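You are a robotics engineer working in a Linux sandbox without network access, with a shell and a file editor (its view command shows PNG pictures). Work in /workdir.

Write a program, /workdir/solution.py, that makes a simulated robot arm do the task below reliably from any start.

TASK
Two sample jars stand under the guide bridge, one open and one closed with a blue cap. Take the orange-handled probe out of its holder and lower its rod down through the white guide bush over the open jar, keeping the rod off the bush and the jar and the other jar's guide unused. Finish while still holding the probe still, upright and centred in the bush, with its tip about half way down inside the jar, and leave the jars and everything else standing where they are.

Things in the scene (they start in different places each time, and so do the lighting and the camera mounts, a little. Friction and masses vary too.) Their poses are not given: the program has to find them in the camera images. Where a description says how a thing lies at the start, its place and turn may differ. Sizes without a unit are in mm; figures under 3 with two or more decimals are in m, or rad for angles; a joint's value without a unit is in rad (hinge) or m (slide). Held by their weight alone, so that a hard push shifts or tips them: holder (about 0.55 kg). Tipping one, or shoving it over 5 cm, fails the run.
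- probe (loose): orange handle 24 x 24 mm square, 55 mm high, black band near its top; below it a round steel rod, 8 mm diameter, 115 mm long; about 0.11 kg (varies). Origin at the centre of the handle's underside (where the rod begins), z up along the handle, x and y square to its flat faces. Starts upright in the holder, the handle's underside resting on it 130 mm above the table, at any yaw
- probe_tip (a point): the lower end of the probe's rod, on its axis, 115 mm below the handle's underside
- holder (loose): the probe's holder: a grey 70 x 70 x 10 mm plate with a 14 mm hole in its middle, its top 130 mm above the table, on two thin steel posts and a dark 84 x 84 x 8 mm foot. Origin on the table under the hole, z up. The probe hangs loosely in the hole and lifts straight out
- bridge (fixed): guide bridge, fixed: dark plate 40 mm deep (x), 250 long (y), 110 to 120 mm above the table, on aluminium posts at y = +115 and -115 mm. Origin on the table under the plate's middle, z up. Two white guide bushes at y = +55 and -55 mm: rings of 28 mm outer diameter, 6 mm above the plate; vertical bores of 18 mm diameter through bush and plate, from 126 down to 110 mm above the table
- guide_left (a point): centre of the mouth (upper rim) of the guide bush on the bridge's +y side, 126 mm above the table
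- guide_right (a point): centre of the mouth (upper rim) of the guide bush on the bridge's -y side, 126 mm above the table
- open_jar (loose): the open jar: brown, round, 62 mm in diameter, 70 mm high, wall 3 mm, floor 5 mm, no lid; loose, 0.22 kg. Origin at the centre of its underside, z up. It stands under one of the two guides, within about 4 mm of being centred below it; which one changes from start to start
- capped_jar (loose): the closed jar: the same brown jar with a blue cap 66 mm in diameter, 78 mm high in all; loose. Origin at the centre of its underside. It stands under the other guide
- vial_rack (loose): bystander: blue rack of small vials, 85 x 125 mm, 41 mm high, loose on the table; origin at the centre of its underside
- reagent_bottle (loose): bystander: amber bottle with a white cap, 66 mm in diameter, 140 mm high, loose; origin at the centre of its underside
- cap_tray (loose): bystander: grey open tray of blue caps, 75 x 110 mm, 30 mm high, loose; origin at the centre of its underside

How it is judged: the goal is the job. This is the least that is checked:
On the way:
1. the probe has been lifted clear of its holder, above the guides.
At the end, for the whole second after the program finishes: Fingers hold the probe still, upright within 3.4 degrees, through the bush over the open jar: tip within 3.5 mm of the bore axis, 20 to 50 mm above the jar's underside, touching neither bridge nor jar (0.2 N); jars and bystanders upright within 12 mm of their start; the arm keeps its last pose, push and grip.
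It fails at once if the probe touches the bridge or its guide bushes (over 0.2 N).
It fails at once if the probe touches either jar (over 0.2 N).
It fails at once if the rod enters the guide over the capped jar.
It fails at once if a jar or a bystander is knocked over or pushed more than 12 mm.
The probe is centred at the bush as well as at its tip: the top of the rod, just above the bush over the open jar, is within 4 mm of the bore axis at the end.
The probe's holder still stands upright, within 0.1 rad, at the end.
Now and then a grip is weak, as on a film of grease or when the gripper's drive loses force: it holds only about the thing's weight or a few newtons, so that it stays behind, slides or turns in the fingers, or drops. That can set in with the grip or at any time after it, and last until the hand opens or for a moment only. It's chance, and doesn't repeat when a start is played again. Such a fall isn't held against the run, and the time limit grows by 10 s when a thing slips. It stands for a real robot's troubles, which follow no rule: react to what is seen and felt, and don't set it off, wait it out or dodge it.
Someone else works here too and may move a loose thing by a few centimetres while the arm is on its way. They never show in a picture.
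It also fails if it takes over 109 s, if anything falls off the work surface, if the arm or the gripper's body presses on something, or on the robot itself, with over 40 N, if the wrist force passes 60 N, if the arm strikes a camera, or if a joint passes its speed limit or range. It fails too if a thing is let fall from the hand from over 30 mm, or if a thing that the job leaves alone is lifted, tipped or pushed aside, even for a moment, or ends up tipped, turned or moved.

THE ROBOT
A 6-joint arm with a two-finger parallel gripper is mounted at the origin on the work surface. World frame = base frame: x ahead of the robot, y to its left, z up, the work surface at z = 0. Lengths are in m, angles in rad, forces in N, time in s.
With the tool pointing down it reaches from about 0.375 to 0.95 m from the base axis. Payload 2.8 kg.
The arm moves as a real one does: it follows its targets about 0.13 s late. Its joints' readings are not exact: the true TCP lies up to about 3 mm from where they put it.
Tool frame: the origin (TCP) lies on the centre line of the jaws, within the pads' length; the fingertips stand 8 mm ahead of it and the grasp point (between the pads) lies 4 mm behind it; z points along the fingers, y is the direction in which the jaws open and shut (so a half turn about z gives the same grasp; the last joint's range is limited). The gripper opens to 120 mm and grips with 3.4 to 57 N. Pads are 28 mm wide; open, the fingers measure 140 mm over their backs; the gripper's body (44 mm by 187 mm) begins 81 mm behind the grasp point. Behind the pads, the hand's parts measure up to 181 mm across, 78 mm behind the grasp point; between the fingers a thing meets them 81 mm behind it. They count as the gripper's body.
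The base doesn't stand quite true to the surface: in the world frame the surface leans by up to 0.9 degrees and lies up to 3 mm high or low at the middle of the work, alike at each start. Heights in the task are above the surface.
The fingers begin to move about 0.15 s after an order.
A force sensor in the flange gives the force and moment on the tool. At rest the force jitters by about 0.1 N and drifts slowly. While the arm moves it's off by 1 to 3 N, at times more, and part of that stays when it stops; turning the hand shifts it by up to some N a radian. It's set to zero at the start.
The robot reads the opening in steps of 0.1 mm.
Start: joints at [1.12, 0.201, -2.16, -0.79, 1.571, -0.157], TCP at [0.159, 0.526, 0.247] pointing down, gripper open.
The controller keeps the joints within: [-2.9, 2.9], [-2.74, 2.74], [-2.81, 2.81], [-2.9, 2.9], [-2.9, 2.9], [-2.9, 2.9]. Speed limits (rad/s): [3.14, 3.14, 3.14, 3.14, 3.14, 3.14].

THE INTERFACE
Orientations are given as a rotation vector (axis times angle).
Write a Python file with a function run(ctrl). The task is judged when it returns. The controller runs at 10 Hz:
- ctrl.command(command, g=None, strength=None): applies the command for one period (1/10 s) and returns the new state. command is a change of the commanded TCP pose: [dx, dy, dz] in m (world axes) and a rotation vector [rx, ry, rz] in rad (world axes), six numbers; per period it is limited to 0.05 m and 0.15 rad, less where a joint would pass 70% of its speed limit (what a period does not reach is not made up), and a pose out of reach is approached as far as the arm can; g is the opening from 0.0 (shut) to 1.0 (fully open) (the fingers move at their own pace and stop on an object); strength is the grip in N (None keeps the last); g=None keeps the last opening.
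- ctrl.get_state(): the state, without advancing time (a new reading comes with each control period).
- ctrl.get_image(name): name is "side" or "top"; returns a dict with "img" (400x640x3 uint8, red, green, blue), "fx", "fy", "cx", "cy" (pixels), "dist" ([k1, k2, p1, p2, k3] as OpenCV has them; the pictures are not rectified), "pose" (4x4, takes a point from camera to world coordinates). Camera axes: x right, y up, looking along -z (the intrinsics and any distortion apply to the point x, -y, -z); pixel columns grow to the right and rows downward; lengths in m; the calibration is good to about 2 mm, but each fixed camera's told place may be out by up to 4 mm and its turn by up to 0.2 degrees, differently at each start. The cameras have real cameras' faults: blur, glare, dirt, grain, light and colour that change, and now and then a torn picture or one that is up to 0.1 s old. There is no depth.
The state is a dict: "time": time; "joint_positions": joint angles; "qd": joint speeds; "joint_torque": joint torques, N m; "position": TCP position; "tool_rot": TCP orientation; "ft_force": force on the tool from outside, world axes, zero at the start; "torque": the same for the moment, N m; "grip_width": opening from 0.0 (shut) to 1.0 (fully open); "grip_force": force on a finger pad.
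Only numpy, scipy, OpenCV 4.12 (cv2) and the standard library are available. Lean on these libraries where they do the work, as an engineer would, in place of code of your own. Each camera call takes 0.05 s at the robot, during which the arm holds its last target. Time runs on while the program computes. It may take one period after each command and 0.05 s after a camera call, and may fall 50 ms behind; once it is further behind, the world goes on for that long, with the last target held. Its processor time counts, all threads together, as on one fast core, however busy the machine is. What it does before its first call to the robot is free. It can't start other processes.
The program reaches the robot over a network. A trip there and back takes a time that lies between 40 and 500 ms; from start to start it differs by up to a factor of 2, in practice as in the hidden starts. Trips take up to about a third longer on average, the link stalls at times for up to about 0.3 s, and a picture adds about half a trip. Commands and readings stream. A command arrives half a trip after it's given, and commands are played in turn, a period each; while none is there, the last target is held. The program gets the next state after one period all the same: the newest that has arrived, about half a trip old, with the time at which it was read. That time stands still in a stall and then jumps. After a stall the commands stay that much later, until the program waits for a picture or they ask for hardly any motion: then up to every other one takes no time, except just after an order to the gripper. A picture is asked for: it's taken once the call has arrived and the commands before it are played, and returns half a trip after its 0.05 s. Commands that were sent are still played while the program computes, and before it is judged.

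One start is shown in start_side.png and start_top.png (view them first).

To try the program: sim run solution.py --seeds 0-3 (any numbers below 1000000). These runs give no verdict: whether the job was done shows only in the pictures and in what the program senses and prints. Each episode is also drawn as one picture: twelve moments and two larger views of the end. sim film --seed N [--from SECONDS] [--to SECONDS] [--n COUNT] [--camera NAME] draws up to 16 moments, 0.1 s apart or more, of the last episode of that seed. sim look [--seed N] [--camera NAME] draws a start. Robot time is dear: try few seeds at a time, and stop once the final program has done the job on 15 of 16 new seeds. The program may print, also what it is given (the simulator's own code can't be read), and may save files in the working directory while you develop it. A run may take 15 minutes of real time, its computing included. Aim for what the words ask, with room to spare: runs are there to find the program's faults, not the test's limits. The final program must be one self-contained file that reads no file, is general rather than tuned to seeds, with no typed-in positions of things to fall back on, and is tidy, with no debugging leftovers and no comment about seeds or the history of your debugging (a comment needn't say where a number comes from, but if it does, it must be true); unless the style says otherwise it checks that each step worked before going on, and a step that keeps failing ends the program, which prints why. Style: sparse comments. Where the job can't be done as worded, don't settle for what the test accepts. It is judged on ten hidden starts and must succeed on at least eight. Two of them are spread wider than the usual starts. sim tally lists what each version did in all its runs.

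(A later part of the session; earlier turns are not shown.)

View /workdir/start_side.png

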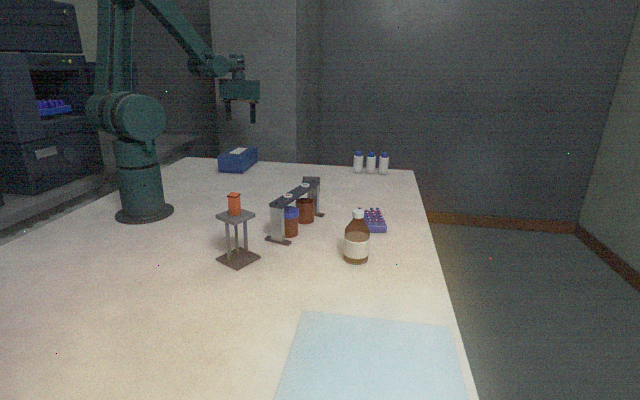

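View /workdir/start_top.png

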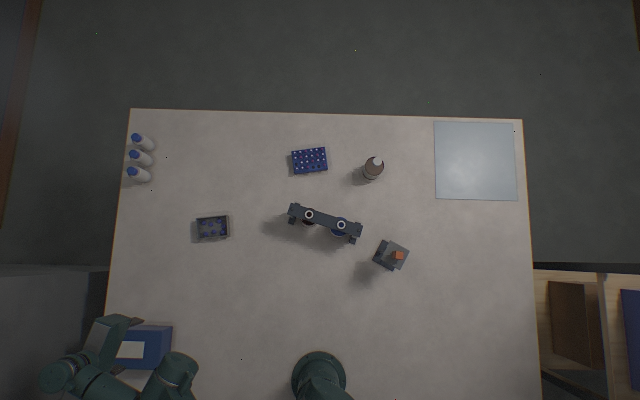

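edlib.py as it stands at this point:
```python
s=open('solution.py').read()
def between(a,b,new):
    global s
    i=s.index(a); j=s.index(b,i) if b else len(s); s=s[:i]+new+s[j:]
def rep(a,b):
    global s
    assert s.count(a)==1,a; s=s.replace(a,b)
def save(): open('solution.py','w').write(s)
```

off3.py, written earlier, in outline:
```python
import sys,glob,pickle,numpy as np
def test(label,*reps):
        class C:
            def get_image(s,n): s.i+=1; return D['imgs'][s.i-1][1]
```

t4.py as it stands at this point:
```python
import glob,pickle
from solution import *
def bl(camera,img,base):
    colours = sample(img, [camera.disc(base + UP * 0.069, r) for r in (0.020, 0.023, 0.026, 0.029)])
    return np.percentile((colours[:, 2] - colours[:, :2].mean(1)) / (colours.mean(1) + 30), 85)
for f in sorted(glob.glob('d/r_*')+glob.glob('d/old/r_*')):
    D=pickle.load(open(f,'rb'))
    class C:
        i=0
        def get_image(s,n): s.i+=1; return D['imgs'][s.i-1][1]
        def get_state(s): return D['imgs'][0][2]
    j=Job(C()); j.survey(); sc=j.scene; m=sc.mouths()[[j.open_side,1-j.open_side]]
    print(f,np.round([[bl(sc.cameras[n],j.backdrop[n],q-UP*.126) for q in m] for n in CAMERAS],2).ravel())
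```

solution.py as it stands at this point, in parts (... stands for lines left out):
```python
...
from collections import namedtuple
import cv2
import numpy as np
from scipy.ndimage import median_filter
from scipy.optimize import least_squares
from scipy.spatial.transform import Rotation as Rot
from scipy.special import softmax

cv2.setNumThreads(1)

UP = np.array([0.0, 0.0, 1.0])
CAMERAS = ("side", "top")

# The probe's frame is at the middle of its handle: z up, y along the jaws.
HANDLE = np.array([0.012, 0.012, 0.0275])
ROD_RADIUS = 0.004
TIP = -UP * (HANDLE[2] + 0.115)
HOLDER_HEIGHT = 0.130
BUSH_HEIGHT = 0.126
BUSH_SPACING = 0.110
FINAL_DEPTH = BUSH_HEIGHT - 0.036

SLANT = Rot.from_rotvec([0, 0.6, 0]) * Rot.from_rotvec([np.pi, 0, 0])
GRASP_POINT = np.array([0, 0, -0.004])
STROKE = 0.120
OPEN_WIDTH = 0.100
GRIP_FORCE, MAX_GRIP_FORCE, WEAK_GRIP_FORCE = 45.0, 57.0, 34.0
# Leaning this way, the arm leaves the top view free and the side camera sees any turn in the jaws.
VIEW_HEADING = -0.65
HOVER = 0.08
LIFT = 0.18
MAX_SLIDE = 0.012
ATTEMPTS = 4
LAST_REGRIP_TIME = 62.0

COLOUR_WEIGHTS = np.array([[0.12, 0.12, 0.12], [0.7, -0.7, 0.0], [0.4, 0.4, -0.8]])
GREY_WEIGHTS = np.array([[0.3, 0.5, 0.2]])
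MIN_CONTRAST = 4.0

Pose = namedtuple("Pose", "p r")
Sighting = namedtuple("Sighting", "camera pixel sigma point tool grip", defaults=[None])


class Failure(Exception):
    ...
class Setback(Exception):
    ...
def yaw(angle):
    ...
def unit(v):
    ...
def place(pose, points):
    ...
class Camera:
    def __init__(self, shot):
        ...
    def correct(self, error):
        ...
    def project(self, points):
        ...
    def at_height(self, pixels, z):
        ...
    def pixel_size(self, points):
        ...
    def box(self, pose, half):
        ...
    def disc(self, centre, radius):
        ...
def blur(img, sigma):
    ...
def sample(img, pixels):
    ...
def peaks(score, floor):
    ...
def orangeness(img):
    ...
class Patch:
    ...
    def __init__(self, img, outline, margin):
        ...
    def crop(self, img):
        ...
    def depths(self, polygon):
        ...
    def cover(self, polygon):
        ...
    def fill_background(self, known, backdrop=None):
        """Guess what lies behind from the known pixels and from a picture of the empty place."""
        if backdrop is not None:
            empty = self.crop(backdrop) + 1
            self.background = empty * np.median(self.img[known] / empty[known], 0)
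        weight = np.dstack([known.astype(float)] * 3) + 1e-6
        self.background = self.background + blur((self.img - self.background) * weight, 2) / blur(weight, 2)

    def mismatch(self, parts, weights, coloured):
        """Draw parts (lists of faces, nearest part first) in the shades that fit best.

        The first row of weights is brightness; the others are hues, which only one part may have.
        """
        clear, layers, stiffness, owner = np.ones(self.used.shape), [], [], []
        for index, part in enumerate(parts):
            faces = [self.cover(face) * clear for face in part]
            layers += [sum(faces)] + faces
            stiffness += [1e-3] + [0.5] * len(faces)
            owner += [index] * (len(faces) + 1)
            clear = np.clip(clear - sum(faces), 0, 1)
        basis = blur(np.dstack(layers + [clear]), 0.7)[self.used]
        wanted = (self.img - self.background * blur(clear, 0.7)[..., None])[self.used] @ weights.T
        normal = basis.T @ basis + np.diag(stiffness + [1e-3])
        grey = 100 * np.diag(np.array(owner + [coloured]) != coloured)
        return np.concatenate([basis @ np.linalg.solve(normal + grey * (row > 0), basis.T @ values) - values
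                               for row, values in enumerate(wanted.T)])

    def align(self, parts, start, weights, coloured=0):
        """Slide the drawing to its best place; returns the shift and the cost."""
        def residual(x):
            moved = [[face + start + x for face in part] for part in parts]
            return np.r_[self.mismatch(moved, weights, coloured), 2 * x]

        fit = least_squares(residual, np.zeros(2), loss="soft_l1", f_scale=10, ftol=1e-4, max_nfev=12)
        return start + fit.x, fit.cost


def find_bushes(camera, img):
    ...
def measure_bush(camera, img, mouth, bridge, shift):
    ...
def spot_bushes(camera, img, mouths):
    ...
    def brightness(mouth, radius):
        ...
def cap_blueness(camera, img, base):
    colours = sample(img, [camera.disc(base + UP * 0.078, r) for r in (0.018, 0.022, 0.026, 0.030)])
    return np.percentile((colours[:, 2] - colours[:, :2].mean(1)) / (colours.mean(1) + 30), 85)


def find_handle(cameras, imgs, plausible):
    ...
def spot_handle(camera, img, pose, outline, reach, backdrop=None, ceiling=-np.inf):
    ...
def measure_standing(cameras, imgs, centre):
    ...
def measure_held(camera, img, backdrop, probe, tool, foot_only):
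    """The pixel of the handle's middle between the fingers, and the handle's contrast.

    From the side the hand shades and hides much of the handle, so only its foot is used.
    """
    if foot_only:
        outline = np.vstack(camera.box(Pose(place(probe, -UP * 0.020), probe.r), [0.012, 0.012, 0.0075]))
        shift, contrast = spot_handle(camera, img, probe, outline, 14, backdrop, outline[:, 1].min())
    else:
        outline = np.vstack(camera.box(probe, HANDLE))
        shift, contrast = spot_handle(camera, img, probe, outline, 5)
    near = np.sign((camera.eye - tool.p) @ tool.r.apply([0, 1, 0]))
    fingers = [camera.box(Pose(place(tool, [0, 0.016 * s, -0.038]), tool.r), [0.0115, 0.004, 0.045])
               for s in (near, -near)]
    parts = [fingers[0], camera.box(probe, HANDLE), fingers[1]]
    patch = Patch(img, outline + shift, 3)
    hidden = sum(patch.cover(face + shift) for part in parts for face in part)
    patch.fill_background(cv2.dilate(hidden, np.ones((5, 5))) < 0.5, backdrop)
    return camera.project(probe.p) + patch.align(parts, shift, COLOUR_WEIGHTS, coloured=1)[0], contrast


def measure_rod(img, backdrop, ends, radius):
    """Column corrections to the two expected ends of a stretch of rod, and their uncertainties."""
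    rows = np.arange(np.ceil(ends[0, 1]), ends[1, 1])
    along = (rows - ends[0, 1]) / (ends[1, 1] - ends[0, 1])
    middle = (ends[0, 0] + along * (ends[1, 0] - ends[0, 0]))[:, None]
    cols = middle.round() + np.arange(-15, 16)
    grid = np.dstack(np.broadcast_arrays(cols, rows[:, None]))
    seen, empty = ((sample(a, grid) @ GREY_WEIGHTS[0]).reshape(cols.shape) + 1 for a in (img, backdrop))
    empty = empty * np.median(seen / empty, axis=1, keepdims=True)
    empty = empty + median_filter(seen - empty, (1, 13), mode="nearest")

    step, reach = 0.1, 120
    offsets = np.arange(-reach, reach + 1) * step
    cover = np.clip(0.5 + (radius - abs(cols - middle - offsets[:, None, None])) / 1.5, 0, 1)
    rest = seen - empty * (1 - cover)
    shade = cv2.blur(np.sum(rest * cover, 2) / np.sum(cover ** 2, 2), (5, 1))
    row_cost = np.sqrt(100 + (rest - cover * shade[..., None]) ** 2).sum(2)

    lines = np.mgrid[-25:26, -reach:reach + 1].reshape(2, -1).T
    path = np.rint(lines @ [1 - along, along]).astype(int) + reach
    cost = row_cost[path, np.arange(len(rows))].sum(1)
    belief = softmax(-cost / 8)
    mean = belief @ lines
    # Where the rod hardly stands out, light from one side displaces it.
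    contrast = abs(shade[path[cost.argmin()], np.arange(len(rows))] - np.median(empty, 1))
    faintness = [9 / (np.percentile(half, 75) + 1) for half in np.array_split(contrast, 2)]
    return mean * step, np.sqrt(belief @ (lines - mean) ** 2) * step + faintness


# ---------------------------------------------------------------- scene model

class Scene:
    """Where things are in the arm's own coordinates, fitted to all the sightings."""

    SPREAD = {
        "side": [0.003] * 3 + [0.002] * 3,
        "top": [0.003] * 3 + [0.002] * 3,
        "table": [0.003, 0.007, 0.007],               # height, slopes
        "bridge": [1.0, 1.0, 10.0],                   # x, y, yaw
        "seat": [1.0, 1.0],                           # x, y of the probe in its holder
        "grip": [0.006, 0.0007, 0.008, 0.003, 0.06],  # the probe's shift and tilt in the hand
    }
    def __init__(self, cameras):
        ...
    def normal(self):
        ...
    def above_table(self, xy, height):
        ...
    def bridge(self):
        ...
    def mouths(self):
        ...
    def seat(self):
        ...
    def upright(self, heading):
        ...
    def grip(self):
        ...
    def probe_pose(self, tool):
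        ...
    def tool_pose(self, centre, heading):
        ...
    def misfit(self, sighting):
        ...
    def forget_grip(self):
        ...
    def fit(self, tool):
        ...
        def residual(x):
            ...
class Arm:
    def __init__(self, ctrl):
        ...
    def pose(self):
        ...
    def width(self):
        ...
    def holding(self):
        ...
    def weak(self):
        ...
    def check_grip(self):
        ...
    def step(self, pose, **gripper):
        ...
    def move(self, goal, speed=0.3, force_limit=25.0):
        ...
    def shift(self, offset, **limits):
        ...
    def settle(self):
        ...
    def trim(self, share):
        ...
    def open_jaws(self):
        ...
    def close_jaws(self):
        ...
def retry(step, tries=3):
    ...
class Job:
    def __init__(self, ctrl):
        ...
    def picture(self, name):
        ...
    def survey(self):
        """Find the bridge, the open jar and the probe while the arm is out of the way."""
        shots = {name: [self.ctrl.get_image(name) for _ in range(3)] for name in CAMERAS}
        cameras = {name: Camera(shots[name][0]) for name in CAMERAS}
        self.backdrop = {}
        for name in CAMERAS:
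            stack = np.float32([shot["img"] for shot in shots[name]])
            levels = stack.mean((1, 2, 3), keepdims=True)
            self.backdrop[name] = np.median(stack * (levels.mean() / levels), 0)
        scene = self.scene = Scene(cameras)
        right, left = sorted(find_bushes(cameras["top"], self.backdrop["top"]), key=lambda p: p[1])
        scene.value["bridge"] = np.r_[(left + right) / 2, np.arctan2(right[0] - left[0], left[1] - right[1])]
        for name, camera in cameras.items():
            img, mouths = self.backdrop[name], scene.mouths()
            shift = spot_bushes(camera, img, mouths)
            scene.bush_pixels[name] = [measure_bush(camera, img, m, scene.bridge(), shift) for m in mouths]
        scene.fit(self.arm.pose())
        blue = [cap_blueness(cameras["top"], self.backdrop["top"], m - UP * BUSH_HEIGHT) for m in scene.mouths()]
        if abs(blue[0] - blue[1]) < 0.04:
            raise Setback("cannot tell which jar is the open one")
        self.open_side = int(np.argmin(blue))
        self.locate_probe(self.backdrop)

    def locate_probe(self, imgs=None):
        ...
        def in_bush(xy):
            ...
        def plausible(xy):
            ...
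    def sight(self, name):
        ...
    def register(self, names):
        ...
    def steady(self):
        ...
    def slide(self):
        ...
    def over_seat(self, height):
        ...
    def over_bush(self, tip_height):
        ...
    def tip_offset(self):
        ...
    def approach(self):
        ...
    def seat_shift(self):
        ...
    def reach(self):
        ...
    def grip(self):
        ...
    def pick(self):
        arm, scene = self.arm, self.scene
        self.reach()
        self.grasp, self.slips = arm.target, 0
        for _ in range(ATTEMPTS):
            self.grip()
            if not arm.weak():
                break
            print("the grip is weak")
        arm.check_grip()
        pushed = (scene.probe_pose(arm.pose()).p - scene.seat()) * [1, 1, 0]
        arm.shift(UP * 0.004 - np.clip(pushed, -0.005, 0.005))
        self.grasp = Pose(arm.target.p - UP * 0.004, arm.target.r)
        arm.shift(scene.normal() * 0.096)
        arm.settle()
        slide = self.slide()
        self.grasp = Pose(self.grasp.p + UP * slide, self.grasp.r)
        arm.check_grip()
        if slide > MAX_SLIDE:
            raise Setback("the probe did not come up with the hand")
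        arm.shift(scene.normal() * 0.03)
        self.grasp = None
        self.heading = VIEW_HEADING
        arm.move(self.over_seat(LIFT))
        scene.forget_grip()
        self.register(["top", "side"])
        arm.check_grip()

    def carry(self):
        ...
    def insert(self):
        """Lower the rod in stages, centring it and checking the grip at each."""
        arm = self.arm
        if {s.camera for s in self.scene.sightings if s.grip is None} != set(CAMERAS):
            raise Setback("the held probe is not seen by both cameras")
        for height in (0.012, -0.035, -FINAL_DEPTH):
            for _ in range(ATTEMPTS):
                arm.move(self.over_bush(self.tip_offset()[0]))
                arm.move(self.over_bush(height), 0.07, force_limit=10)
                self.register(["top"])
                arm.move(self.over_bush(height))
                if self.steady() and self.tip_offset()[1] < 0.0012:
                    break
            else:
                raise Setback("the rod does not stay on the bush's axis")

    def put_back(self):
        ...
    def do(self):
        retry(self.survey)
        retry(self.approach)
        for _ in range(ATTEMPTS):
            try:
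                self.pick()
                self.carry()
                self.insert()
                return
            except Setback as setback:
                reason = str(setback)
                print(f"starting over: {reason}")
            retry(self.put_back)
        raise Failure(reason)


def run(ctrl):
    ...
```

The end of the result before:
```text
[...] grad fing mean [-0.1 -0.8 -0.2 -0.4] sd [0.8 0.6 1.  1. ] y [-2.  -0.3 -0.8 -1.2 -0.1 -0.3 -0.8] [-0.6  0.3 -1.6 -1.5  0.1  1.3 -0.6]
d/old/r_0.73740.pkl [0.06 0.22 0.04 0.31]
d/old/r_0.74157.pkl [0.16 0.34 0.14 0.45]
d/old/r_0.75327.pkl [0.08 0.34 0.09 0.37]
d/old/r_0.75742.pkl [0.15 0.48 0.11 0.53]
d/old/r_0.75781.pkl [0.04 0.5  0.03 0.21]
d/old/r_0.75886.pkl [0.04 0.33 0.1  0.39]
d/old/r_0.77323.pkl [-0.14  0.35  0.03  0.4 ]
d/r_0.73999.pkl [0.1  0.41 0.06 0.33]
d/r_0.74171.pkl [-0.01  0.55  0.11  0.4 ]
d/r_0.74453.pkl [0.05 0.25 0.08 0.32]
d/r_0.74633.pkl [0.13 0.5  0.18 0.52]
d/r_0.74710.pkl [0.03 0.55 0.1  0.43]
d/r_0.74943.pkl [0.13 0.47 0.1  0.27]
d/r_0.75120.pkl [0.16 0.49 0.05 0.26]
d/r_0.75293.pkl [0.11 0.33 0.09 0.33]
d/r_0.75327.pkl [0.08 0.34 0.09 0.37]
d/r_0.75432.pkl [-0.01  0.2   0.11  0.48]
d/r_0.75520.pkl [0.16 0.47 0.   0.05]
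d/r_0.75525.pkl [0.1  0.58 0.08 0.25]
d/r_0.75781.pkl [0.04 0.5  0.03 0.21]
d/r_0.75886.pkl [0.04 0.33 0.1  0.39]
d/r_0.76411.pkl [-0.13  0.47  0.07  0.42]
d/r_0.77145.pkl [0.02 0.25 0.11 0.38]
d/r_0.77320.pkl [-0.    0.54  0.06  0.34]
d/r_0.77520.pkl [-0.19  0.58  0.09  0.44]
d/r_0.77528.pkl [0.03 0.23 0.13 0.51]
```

```bash
cd /workdir; cat > ed.py <<'E'
from edlib import *
between('    def mismatch','        basis = blur','''    def mismatch(self, parts, weights, held):
        """Draw parts (lists of faces, nearest part first) in the shades that fit best.

        The first row of weights is brightness; the others are hues, which only one part may have:
        the first, or for a held handle the one behind the near finger, shaded unevenly by the hand.
        """
        coloured = 1 if held else 0
        clear, layers, stiffness, owner = np.ones(self.used.shape), [], [], []
        for index, part in enumerate(parts):
            shades = [self.cover(face) * clear for face in part]
            whole = sum(shades)
            if held and index == coloured:
                ramp = 0.3 * (self.pixels - np.vstack(part).mean(0))
                shades += [whole * ramp[..., 0], whole * ramp[..., 1]]
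            layers += [whole] + shades
            stiffness += [1e-3] + [0.5] * len(shades)
            owner += [index] * (len(shades) + 1)
            clear = np.clip(clear - whole, 0, 1)
''')
rep('weights, coloured=0):','weights, held=False):')
rep('moved, weights, coloured)','moved, weights, held)')
rep('''    return camera.project(probe.p) + patch.align(parts, shift, COLOUR_WEIGHTS, coloured=1)[0], contrast''','''    weights = COLOUR_WEIGHTS if foot_only else HUE_WEIGHTS
    return camera.project(probe.p) + patch.align(parts, shift, weights, held=True)[0], contrast''')
rep('GREY_WEIGHTS = np','HUE_WEIGHTS = COLOUR_WEIGHTS * [[0.3], [1], [1]]\nGREY_WEIGHTS = np')
rep('[0.0115, 0.004','[0.0125, 0.004')
rep('UP * 0.078, r) for r in (0.018, 0.022, 0.026, 0.030)','UP * 0.069, r) for r in (0.020, 0.023, 0.026, 0.029)')
rep('''        blue = [cap_blueness(cameras["top"], self.backdrop["top"], m - UP * BUSH_HEIGHT) for m in scene.mouths()]
        if abs(blue[0] - blue[1]) < 0.04:''','''        blue = [sum(cap_blueness(cameras[name], self.backdrop[name], m - UP * BUSH_HEIGHT) for name in CAMERAS)
                for m in scene.mouths()]
        if abs(blue[0] - blue[1]) < 0.05:''')
rep('''                arm.move(self.over_bush(height))
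''','')
rep('trim(0.7)','trim(0.3)')
rep('[0.003, 0.007, 0.007]','[0.003, 0.005, 0.005]')
rep('''        self.heading = VIEW_HEADING
''','''        beyond_camera = scene.mouths()[self.open_side][1] - scene.cameras["top"].eye[1]
        self.heading = VIEW_HEADING - 0.5 * max(beyond_camera, 0)
''')
rep('''        arm.shift(scene.normal() * 0.096)
''','''
    def lift(self):
        """Check the grip while the tip is still in the holder, then measure it with the table behind the rod."""
        arm, scene = self.arm, self.scene
        arm.shift(scene.normal() * 0.096)
''')
rep('''                self.carry()''','''                self.lift()
                self.carry()''')
save()
E
python3 ed.py; python3 -c "import off3; off3.test('final')"; sed -n '/^# -* motion/,$p' solution.py; awk 'length>120' solution.py
```

```text
final mean [-0.2 -0.5 -0.2 -0.1] sd [0.8 0.3 1.  0.9] y [-0.8 -0.4 -0.8 -0.8 -0.1 -0.1 -0.5] [ 0.2  0.2 -1.7 -1.1  0.3  1.5 -0.2]
# ---------------------------------------------------------------- motion

class Arm:
    def __init__(self, ctrl):
        self.ctrl = ctrl
        self.state = ctrl.get_state()
        self.target = self.pose()

    def pose(self):
        return Pose(np.array(self.state["position"]), Rot.from_rotvec(self.state["tool_rot"]))

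    def width(self):
        return self.state["grip_width"] * STROKE

    def holding(self):
        return abs(self.width() - 2 * HANDLE[1]) < 0.004

    def weak(self):
        return self.state["grip_force"] < WEAK_GRIP_FORCE

    def check_grip(self):
        if self.weak():
            raise Setback("the gripper has lost force")

    def step(self, pose, **gripper):
        change = np.r_[pose.p - self.target.p, (pose.r * self.target.r.inv()).as_rotvec()]
        self.state = self.ctrl.command(change, **gripper)
        self.target = pose

    def move(self, goal, speed=0.3, force_limit=25.0):
        """A smooth straight move that stops when it meets resistance."""
        start, force = self.target, np.array(self.state["ft_force"])
        shift, turn = goal.p - start.p, (goal.r * start.r.inv()).as_rotvec()
        length = np.linalg.norm(shift)
        seconds = max(1.57 * length / speed, np.sqrt(length / 0.1), np.linalg.norm(turn) / 0.8, 0.2)
        for share in (1 - np.cos(np.linspace(0, np.pi, int(seconds * 10) + 2)[1:])) / 2:
            self.step(Pose(start.p + shift * share, Rot.from_rotvec(turn * share) * start.r))
            if np.linalg.norm(self.state["ft_force"] - force) > force_limit:
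                raise Setback("the hand met resistance")

    def shift(self, offset, **limits):
        self.move(Pose(self.target.p + offset, self.target.r), **limits)

    def settle(self):
        for waited in range(25):
            before = self.state
            self.step(self.target)
            moved = np.linalg.norm(self.state["position"] - before["position"])
            near = np.linalg.norm(self.state["position"] - self.target.p) < 0.0006
            if self.state["time"] > before["time"] and moved < 0.0005 and (near or waited > 7):
                break
        if np.linalg.norm(self.state["position"] - self.target.p) > 0.012:
            self.trim(1.0)
            raise Setback("the arm did not reach its goal")

    def trim(self, share):
        """At rest, bring the pose believed to be commanded in line with the one that is read."""
        pose, target = self.pose(), self.target
        turn = Rot.from_rotvec(share * (pose.r * target.r.inv()).as_rotvec())
        self.target = Pose(target.p + share * (pose.p - target.p), turn * target.r)

    def open_jaws(self):
        for _ in range(25):
            self.step(self.target, g=OPEN_WIDTH / STROKE)
            if abs(self.width() - OPEN_WIDTH) < 0.003:
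                return
        raise Failure("the gripper does not open")

    def close_jaws(self):
        for width in (0.07, 0.045, 0.036, 0.032, 0.028, 0.025, 0.022, 0.018):
            self.step(self.target, g=width / STROKE, strength=10.0)
        for waited in range(15):
            self.step(self.target, g=0.0, strength=GRIP_FORCE)
            if waited > 2 and not self.weak():
                return


# ---------------------------------------------------------------- the job

def retry(step, tries=3):
    for _ in range(tries):
        try:
            return step()
        except Setback as setback:
            reason = str(setback)
    raise Failure(reason)


class Job:
    def __init__(self, ctrl):
        self.ctrl = ctrl
        self.arm = Arm(ctrl)
        self.scene = self.backdrop = self.open_side = self.heading = None
        self.grasp = None  # where the hand closed, for as long as the rod is still in the holder
        self.slips = 0

    def picture(self, name):
        img = np.float32(self.ctrl.get_image(name)["img"])
        self.arm.state = self.ctrl.get_state()
        return img

    def survey(self):
        """Find the bridge, the open jar and the probe while the arm is out of the way."""
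        shots = {name: [self.ctrl.get_image(name) for _ in range(3)] for name in CAMERAS}
        cameras = {name: Camera(shots[name][0]) for name in CAMERAS}
        self.backdrop = {}
        for name in CAMERAS:
            stack = np.float32([shot["img"] for shot in shots[name]])
            levels = stack.mean((1, 2, 3), keepdims=True)
            self.backdrop[name] = np.median(stack * (levels.mean() / levels), 0)
        scene = self.scene = Scene(cameras)
        right, left = sorted(find_bushes(cameras["top"], self.backdrop["top"]), key=lambda p: p[1])
        scene.value["bridge"] = np.r_[(left + right) / 2, np.arctan2(right[0] - left[0], left[1] - right[1])]
        for name, camera in cameras.items():
            img, mouths = self.backdrop[name], scene.mouths()
            shift = spot_bushes(camera, img, mouths)
            scene.bush_pixels[name] = [measure_bush(camera, img, m, scene.bridge(), shift) for m in mouths]
        scene.fit(self.arm.pose())
        blue = [sum(cap_blueness(cameras[name], self.backdrop[name], m - UP * BUSH_HEIGHT) for name in CAMERAS)
                for m in scene.mouths()]
        if abs(blue[0] - blue[1]) < 0.05:
            raise Setback("cannot tell which jar is the open one")
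        self.open_side = int(np.argmin(blue))
        self.locate_probe(self.backdrop)

    def locate_probe(self, imgs=None):
        """Find the probe standing in the holder, or in the bush if it has dropped into that."""
        scene = self.scene

        def in_bush(xy):
            return np.linalg.norm(xy - scene.mouths()[self.open_side][:2]) < 0.012

        def plausible(xy):
            if not scene.seat_pixels:
                return xy[0] > 0 and 0.3 < np.linalg.norm(xy) < 0.95
            return np.linalg.norm(xy - scene.value["seat"]) < 0.09 or in_bush(xy)

        imgs = imgs or {name: self.picture(name) for name in CAMERAS}
        centre = find_handle(scene.cameras, imgs, plausible)
        scene.seat_pixels, angle = measure_standing(scene.cameras, imgs, centre)
        scene.seat_height = BUSH_HEIGHT if in_bush(centre[:2]) else HOLDER_HEIGHT
        scene.value["seat"] = centre[:2]
        scene.fit(self.arm.pose())
        # Lean towards the flat that best takes the arm out of the top camera's way.
        wanted = 0.5 * np.arctan2(centre[1], centre[0]) - 1.2
        if self.heading is not None:
            wanted += 0.15 * (self.heading - wanted)
        self.heading = wanted + (angle - wanted + np.pi / 4) % (np.pi / 2) - np.pi / 4

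    def sight(self, name):
        """What one new picture shows of the held probe."""
        scene = self.scene
        img, camera, tool = self.picture(name), scene.cameras[name], self.arm.pose()
        if not self.arm.holding():
            raise Setback("the probe has left the hand")
        probe = scene.probe_pose(tool)
        pixel, contrast = measure_held(camera, img, self.backdrop[name], probe, tool, name == "side")
        if contrast < MIN_CONTRAST:
            return []
        sigma = np.full(2, (0.3 if name == "side" else 0.12) + 2 / contrast)
        found = [Sighting(name, pixel, sigma, np.zeros(3), tool)]
        shift, size = pixel - camera.project(probe.p), camera.pixel_size(probe.p)
        clear = probe.p[2] - shift[1] * size - scene.above_table(probe.p[:2], 0.140)[2]
        if name == "side" and clear > 0.06:
            points = np.outer([0.035, min(clear, 0.137)], -UP)
            ends = camera.project(place(probe, points)) + shift
            offsets, doubts = measure_rod(img, self.backdrop[name], ends, ROD_RADIUS / size)
            found += [Sighting(name, end + [offset, 0], np.array([np.hypot(doubt, 0.1), np.inf]), point, tool)
                      for end, offset, doubt, point in zip(ends, offsets, doubts, points) if doubt < 1.2]
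        return found

    def register(self, names):
        """Add sightings from this place and refit."""
        self.arm.settle()
        for name in names:
            self.scene.sightings += self.sight(name) or self.sight(name)
        self.arm.trim(0.3)
        self.scene.fit(self.arm.pose())

    def steady(self):
        """Check that the probe sits in the hand as before; if it has slipped, squeeze and follow it."""
        arm, scene = self.arm, self.scene
        arm.settle()
        for _ in range(2):
            found = self.sight("side")
            shifted = any(scene.misfit(s).max() > 0.0008 for s in found)
            if found and not shifted:
                break
        if shifted:
            print("the probe has shifted in the fingers")
            self.slips += 1
            scene.forget_grip()
            arm.step(arm.target, strength=MAX_GRIP_FORCE)
        scene.sightings += found
        scene.fit(arm.pose())
        unsafe = arm.weak() or self.slips > 2 or scene.value["grip"][2] < -MAX_SLIDE
        if unsafe and arm.state["time"] < LAST_REGRIP_TIME:
            raise Setback("the grip does not hold")
        return not shifted

    def slide(self):
        """How much lower than expected the probe is seen to hang."""
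        found = self.sight("side")
        if not found:
            return 0.0
        camera, centre = self.scene.cameras["side"], self.scene.probe_pose(found[0].tool).p
        return max(found[0].pixel[1] - camera.project(centre)[1], 0) * camera.pixel_size(centre)

    def over_seat(self, height):
        return self.scene.tool_pose(self.scene.seat() + self.scene.normal() * height, self.heading)

    def over_bush(self, tip_height):
        mouth = self.scene.mouths()[self.open_side]
        return self.scene.tool_pose(mouth + self.scene.normal() * (tip_height - TIP[2]), self.heading)

    def tip_offset(self):
        """The tip's height over the bush's mouth and its distance from the bore's axis."""
        scene = self.scene
        offset = place(scene.probe_pose(self.arm.pose()), TIP) - scene.mouths()[self.open_side]
        return offset @ scene.normal(), np.linalg.norm(np.cross(offset, scene.normal()))

    def approach(self):
        arm, goal = self.arm, self.over_seat(HOVER)
        middle = (arm.target.p + goal.p)[:2] / 2
        middle = np.r_[unit(middle) * max(np.linalg.norm(middle), 0.5), 0.28]
        facing = arm.target.r.apply([1, 0, 0])
        half_way = (np.arctan2(facing[1], facing[0]) + self.heading) / 2
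        arm.step(arm.target, g=OPEN_WIDTH / STROKE)
        arm.move(Pose(middle, yaw(half_way) * SLANT), 0.45)
        arm.move(goal, 0.45)
        arm.settle()

    def seat_shift(self):
        """How far the handle now stands from its seat, seen from above."""
        camera, seat = self.scene.cameras["top"], Pose(self.scene.seat(), yaw(self.heading))
        shift, contrast = spot_handle(camera, self.picture("top"), seat, np.vstack(camera.box(seat, HANDLE)), 10)
        return np.linalg.norm(shift) * camera.pixel_size(seat.p) if contrast > MIN_CONTRAST else np.inf

    def reach(self):
        """Bring the open jaws around the handle, following it if it is moved meanwhile."""
        arm, scene = self.arm, self.scene
        for attempt in range(ATTEMPTS):
            before = scene.seat()
            retry(self.locate_probe)
            confirmed = attempt > 0 and np.linalg.norm(scene.seat() - before) < 0.003
            arm.trim(1.0)
            arm.move(self.over_seat(HOVER))
            arm.move(self.over_seat(0.002), force_limit=10)
            arm.settle()
            if confirmed or self.seat_shift() < 0.008:
                return
            arm.shift(UP * HOVER)
            arm.settle()
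        raise Failure("the probe does not stay in one place")

    def grip(self):
        arm, scene = self.arm, self.scene
        scene.forget_grip()
        scene.value["grip"] = np.zeros(5)
        arm.open_jaws()
        arm.close_jaws()
        if abs(arm.width() - 2 * HANDLE[1]) > 0.0015:
            raise Setback("the jaws did not close on the handle's flats")
        self.register(["top"])
        arm.step(arm.target)

    def pick(self):
        arm, scene = self.arm, self.scene
        self.reach()
        self.grasp, self.slips = arm.target, 0
        for _ in range(ATTEMPTS):
            self.grip()
            if not arm.weak():
                break
            print("the grip is weak")
        arm.check_grip()
        pushed = (scene.probe_pose(arm.pose()).p - scene.seat()) * [1, 1, 0]
        arm.shift(UP * 0.004 - np.clip(pushed, -0.005, 0.005))
        self.grasp = Pose(arm.target.p - UP * 0.004, arm.target.r)

    def lift(self):
        """Check the grip while the tip is still in the holder, then measure it with the table behind the rod."""
        arm, scene = self.arm, self.scene
        arm.shift(scene.normal() * 0.096)
        arm.settle()
        slide = self.slide()
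        self.grasp = Pose(self.grasp.p + UP * slide, self.grasp.r)
        arm.check_grip()
        if slide > MAX_SLIDE:
            raise Setback("the probe did not come up with the hand")
        arm.shift(scene.normal() * 0.03)
        self.grasp = None
        beyond_camera = scene.mouths()[self.open_side][1] - scene.cameras["top"].eye[1]
        self.heading = VIEW_HEADING - 0.5 * max(beyond_camera, 0)
        arm.move(self.over_seat(LIFT))
        scene.forget_grip()
        self.register(["top", "side"])
        arm.check_grip()

    def carry(self):
        """Bring the probe over the bush; what was seen of the grip before holds only if it still fits."""
        scene = self.scene
        earlier, grip = list(scene.sightings), scene.value["grip"]
        self.arm.move(self.over_bush(0.035))
        scene.forget_grip()
        self.register(["top", "side", "top"])
        change = abs(scene.value["grip"] - grip)
        if change[2] < 0.004 and change[4] < 0.025:
            scene.sightings[:len(earlier)] = earlier
            scene.fit(self.arm.pose())

    def insert(self):
        """Lower the rod in stages, centring it and checking the grip at each."""
        arm = self.arm
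        if {s.camera for s in self.scene.sightings if s.grip is None} != set(CAMERAS):
            raise Setback("the held probe is not seen by both cameras")
        for height in (0.012, -0.035, -FINAL_DEPTH):
            for _ in range(ATTEMPTS):
                arm.move(self.over_bush(self.tip_offset()[0]))
                arm.move(self.over_bush(height), 0.07, force_limit=10)
                self.register(["top"])
                if self.steady() and self.tip_offset()[1] < 0.0012:
                    break
            else:
                raise Setback("the rod does not stay on the bush's axis")

    def put_back(self):
        """Stand the probe in the holder, if it is still in the hand, and let go of it."""
        arm, scene = self.arm, self.scene
        arm.settle()
        if arm.holding() and self.grasp is None:
            arm.shift(scene.normal() * max(0.04 - self.tip_offset()[0], 0))
            arm.move(self.over_seat(LIFT))
            scene.forget_grip()
            self.register(["top", "side"])
            arm.move(self.over_seat(0.122))
            arm.move(self.over_seat(0.095), 0.03, force_limit=6)
            arm.move(self.over_seat(0.003), force_limit=8)
        elif arm.holding():
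            arm.move(Pose(self.grasp.p + UP * 0.002, self.grasp.r))
        arm.settle()
        arm.open_jaws()
        self.grasp = None
        hover = self.over_seat(HOVER)
        arm.shift(UP * max(hover.p[2] - arm.target.p[2], 0))
        arm.move(hover)

    def do(self):
        retry(self.survey)
        retry(self.approach)
        for _ in range(ATTEMPTS):
            try:
                self.pick()
                self.lift()
                self.carry()
                self.insert()
                return
            except Setback as setback:
                reason = str(setback)
                print(f"starting over: {reason}")
            retry(self.put_back)
        raise Failure(reason)


def run(ctrl):
    try:
        Job(ctrl).do()
        print("done: the probe is held in the open jar")
    except Failure as failure:
        print(f"giving up: {failure}")
```

```bash
cd /workdir; cat > ed.py <<'E'
from edlib import *
rep('offset, **limits):','offset):')
rep('self.target.r), **limits)','self.target.r))')
rep('''# The probe's frame is at the middle of its handle: z up, y along the jaws.
''','''# The probe's frame is at the middle of its handle: z up, y along the jaws' travel.
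''')
rep('''# Leaning this way, the arm leaves the top view free and the side camera sees any turn in the jaws.
''','''# A heading is the direction in which the hand leans. At this one the arm leaves the top view
# free and the side camera sees any turn of the probe in the jaws.
''')
save()
E
python3 ed.py; sim run solution.py --seeds 100-107 | grep -v -E "printed|drawn"; cat > ends.py <<'E'
import cv2,glob,sys,os,numpy as np
t=[]
for s in range(int(sys.argv[1]),int(sys.argv[2])+1):
    a=cv2.imread(max(glob.glob('pics/film_*_%d.png'%s),key=os.path.getmtime))
    c=cv2.resize(a[820:1020,770:970],None,fx=2.4,fy=2.4,interpolation=cv2.INTER_CUBIC); cv2.putText(c,str(s),(5,25),0,.8,(0,255,255),2); t.append(c)
cv2.imwrite('o.png',np.vstack([np.hstack(t[i:i+4]) for i in range(0,len(t),4)]))
E
python3 ends.py 100 107
```

View /workdir/o.png

```text
seed 100: ran (45.05 s, 0.89 s of it while the program computed)
  peaks (forces smoothed over 0.04 s; joint_speed as a share of its limit): {'wrist_N': 1.78, 'joint_speed': 0.24}
    done: the probe is held in the open jar
seed 101: ran (42.9 s, 0.72 s of it while the program computed)
  peaks (forces smoothed over 0.04 s; joint_speed as a share of its limit): {'wrist_N': 1.93, 'joint_speed': 0.34}
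    done: the probe is held in the open jar
seed 102: ran (47.92 s, 0.88 s of it while the program computed)
  peaks (forces smoothed over 0.04 s; joint_speed as a share of its limit): {'wrist_N': 2.6, 'joint_speed': 0.24}
    done: the probe is held in the open jar
seed 103: ran (49.47 s, 0.82 s of it while the program computed)
  peaks (forces smoothed over 0.04 s; joint_speed as a share of its limit): {'wrist_N': 1.83, 'joint_speed': 0.24}
    done: the probe is held in the open jar
seed 104: ran (34.89 s, 0.86 s of it while the program computed)
  peaks (forces smoothed over 0.04 s; joint_speed as a share of its limit): {'wrist_N': 2.12, 'joint_speed': 0.24}
    done: the probe is held in the open jar
seed 105: ran (39.38 s, 0.91 s of it while the program computed)
  peaks (forces smoothed over 0.04 s; joint_speed as a share of its limit): {'wrist_N': 1.93, 'joint_speed': 0.27}
    done: the probe is held in the open jar
seed 106: ran (36.38 s, 0.78 s of it while the program computed)
  peaks (forces smoothed over 0.04 s; joint_speed as a share of its limit): {'wrist_N': 2.04, 'joint_speed': 0.32}
    done: the probe is held in the open jar
seed 107: ran (43.37 s, 0.82 s of it while the program computed)
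  peaks (forces smoothed over 0.04 s; joint_speed as a share of its limit): {'wrist_N': 2.08, 'joint_speed': 0.29}
    done: the probe is held in the open jar
8 run
```

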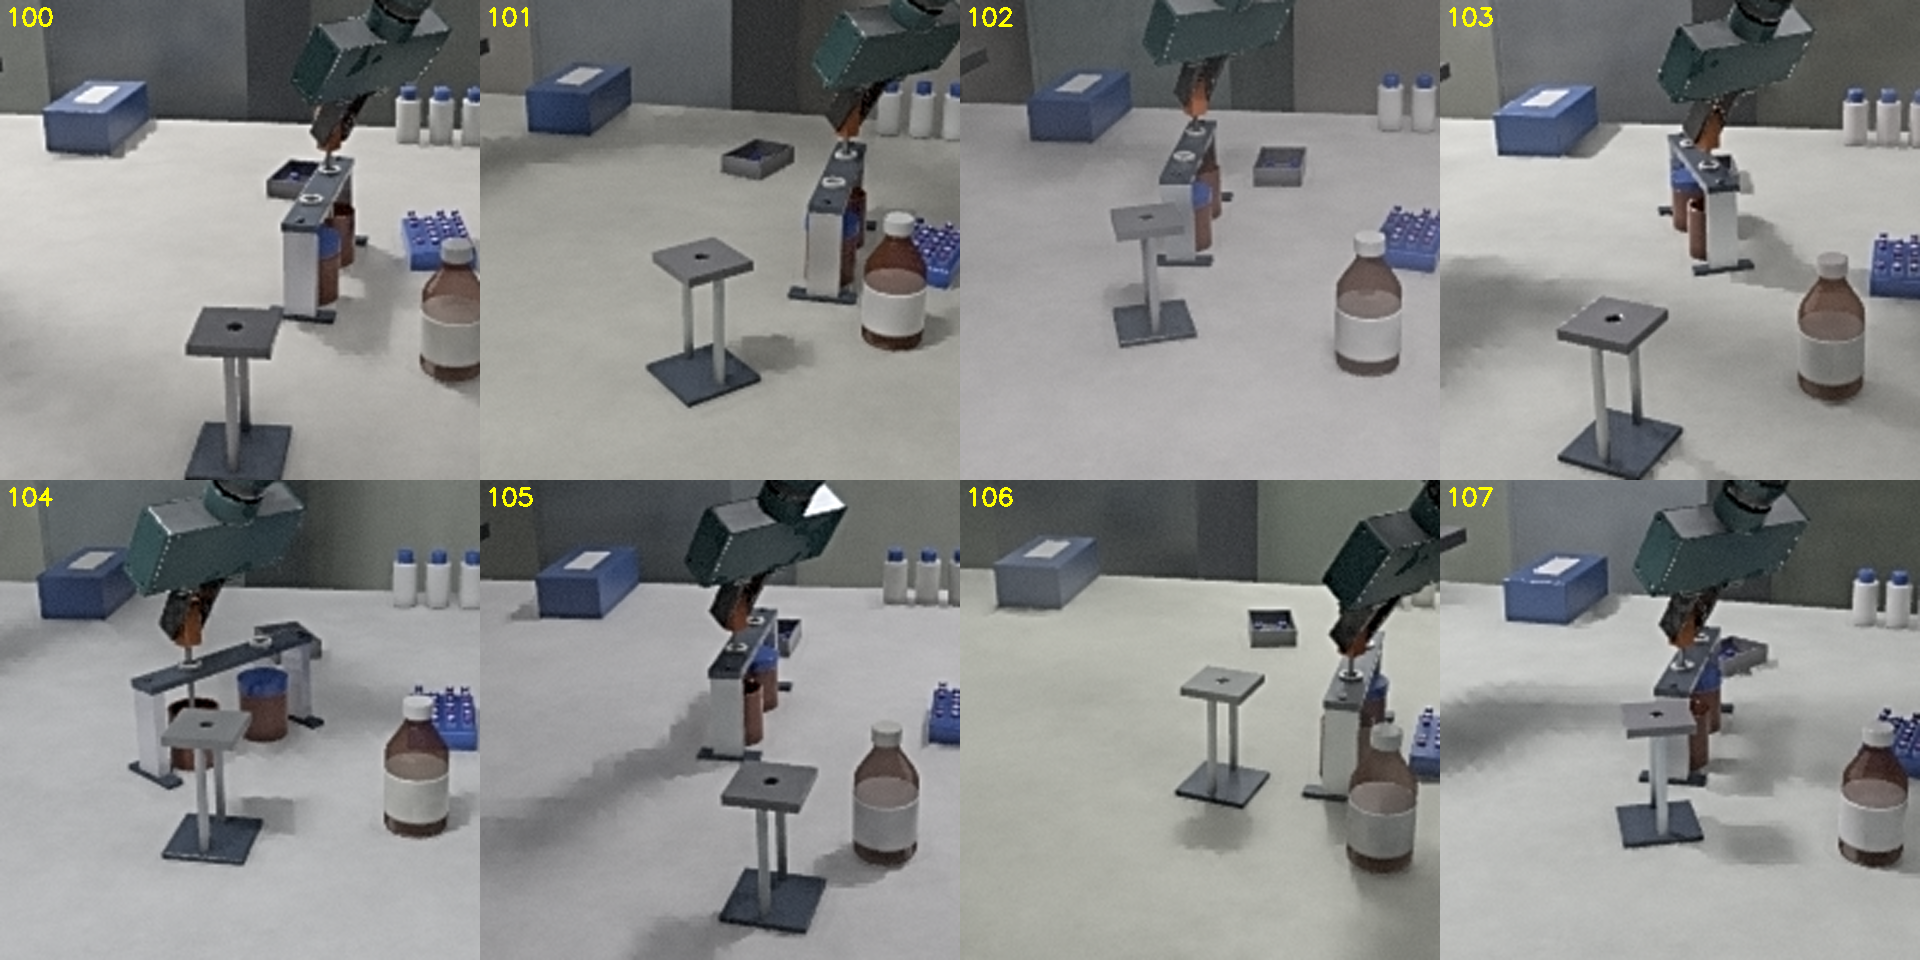

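```bash
cd /workdir; sim run solution.py --seeds 108-115 | grep -v -E "printed|drawn"; python3 ends.py 108 115
```

View /workdir/o.png

```text
seed 108: ran (44.96 s, 0.72 s of it while the program computed)
  peaks (forces smoothed over 0.04 s; joint_speed as a share of its limit): {'wrist_N': 1.78, 'joint_speed': 0.28}
    done: the probe is held in the open jar
seed 109: ran (37.49 s, 0.9 s of it while the program computed)
  peaks (forces smoothed over 0.04 s; joint_speed as a share of its limit): {'wrist_N': 1.98, 'joint_speed': 0.25}
    done: the probe is held in the open jar
seed 110: ran (45.08 s, 1.06 s of it while the program computed)
  peaks (forces smoothed over 0.04 s; joint_speed as a share of its limit): {'wrist_N': 3.24, 'joint_speed': 0.25}
    done: the probe is held in the open jar
seed 111: ran (42.51 s, 0.78 s of it while the program computed)
  peaks (forces smoothed over 0.04 s; joint_speed as a share of its limit): {'wrist_N': 3.36, 'joint_speed': 0.26}
    done: the probe is held in the open jar
seed 112: ran (41.45 s, 0.63 s of it while the program computed)
  peaks (forces smoothed over 0.04 s; joint_speed as a share of its limit): {'wrist_N': 2.79, 'joint_speed': 0.28}
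    done: the probe is held in the open jar
seed 113: ran (103.9 s, 1.27 s of it while the program computed)
  peaks (forces smoothed over 0.04 s; joint_speed as a share of its limit): {'wrist_N': 2.37, 'joint_speed': 0.24}
    the probe has shifted in the fingers
    the probe has shifted in the fingers
    the probe has shifted in the fingers
    starting over: the grip does not hold
    the probe has shifted in the fingers
    done: the probe is held in the open jar
seed 114: ran (39.87 s, 0.99 s of it while the program computed)
  peaks (forces smoothed over 0.04 s; joint_speed as a share of its limit): {'wrist_N': 1.84, 'joint_speed': 0.27}
    done: the probe is held in the open jar
seed 115: ran (49.8 s, 0.96 s of it while the program computed)
  peaks (forces smoothed over 0.04 s; joint_speed as a share of its limit): {'wrist_N': 2.15, 'joint_speed': 0.26}
    starting over: the gripper has lost force
    done: the probe is held in the open jar
8 run
```

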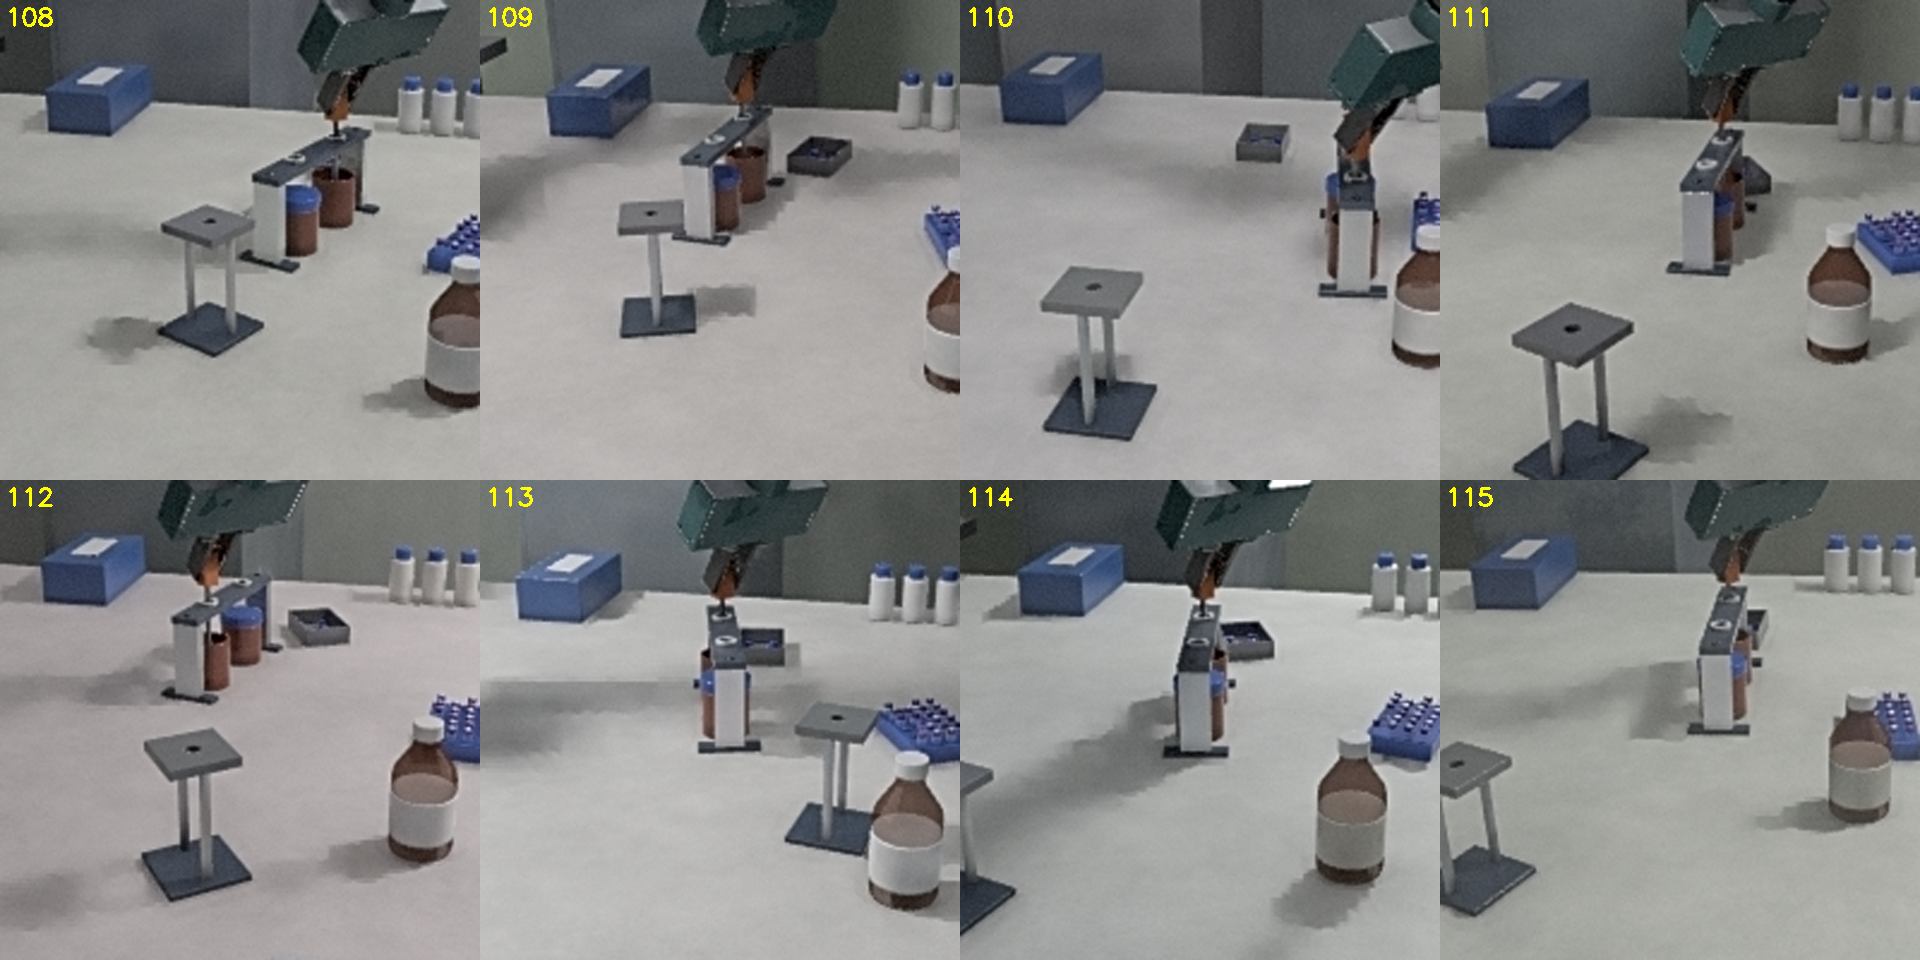

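```bash
cd /workdir; sim film --seed 113 --from 32 --to 52 --n 8 --camera side; cp "$(ls -t pics/* | head -1)" o.png; sim tally | tail -30; mkdir -p dev_files; mv cap.py u.py v1.py t[1-4].py e1.py ed*.py off*.py hook.py tiles.py touch.py inj*.py dev*.py ends.py log? o_*.png side.png top.png d dev_files/; grep -n -E "open\(|pickle|seed" solution.py; ls
```

View /workdir/o.png

```text
picture: /workdir/pics/part_0_113.png
version 1, cap.py: 4 runs, on seeds 0-3; peak wrist force 0 N, highest fall 0 mm, largest shift of a thing to be left alone 0 mm
version 2, e1.py: 1 runs, on seeds 3; peak wrist force 3 N, highest fall 0 mm, largest shift of a thing to be left alone 0 mm
version 3, dev.py: 7 runs, on seeds 0-6; peak wrist force 16 N, highest fall 0 mm, largest shift of a thing to be left alone 0 mm
version 4, dev.py: 6 runs, on seeds 2,6-10; peak wrist force 4 N, highest fall 0 mm, largest shift of a thing to be left alone 0 mm
version 5, dev.py: 10 runs, on seeds 6-7,10-17; peak wrist force 4 N, highest fall 0 mm, largest shift of a thing to be left alone 0 mm
version 6, devtouch.py: 4 runs, on seeds 0,6,13-14; peak wrist force 8 N, highest fall 1 mm, largest shift of a thing to be left alone 0 mm
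version 7, devinj1.py: 2 runs, on seeds 18-19; peak wrist force 3 N, highest fall 1 mm, largest shift of a thing to be left alone 0 mm
version 8, devinj2.py: 1 runs, on seeds 20; peak wrist force 3 N, highest fall 45 mm, largest shift of a thing to be left alone 0 mm
version 9, devtouch.py: 4 runs, on seeds 14,18,21-22; peak wrist force 8 N, highest fall 0 mm, largest shift of a thing to be left alone 0 mm
version 10, solution.py as it stands: 16 runs, on seeds 100-115; peak wrist force 3 N, highest fall 1 mm, largest shift of a thing to be left alone 0 mm
dev_files
o.png
pics
solution.py
start_side.png
start_top.png
```

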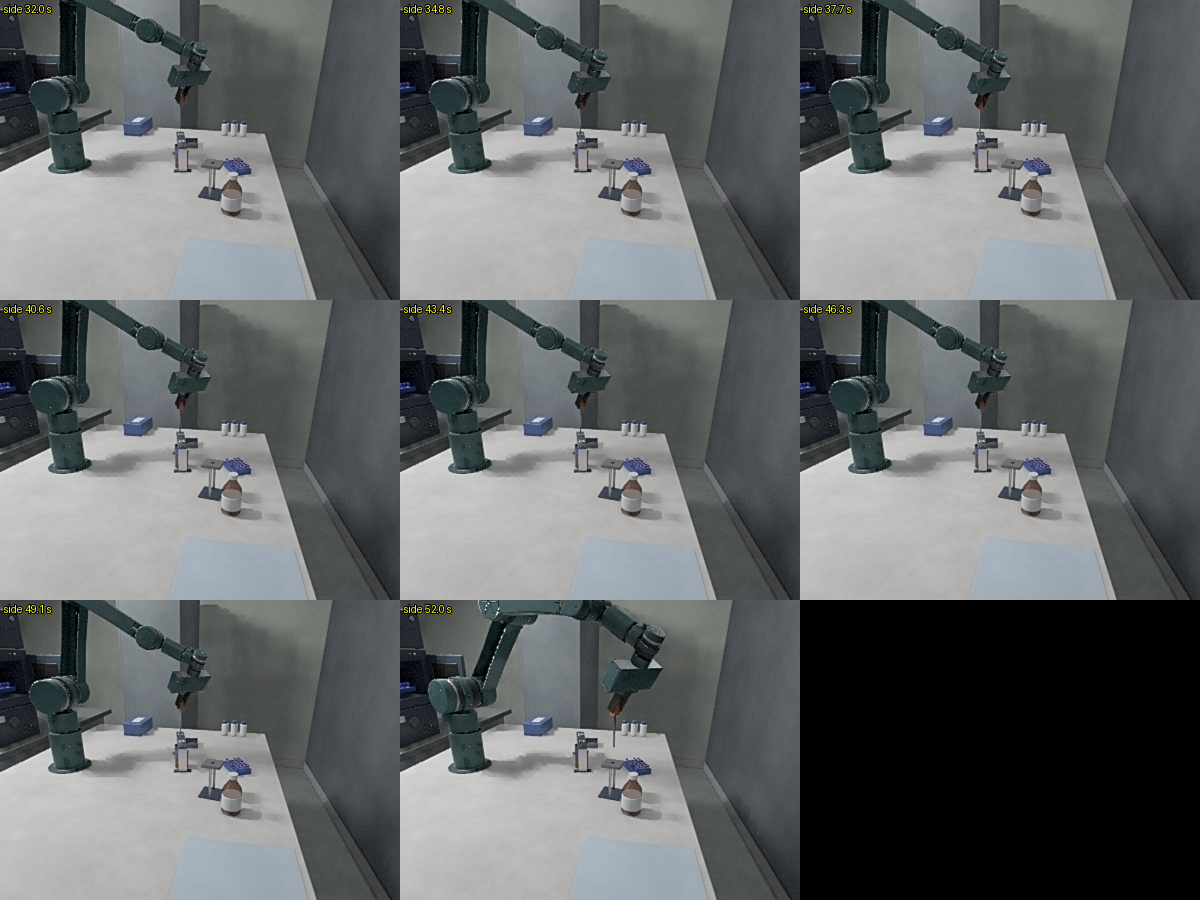

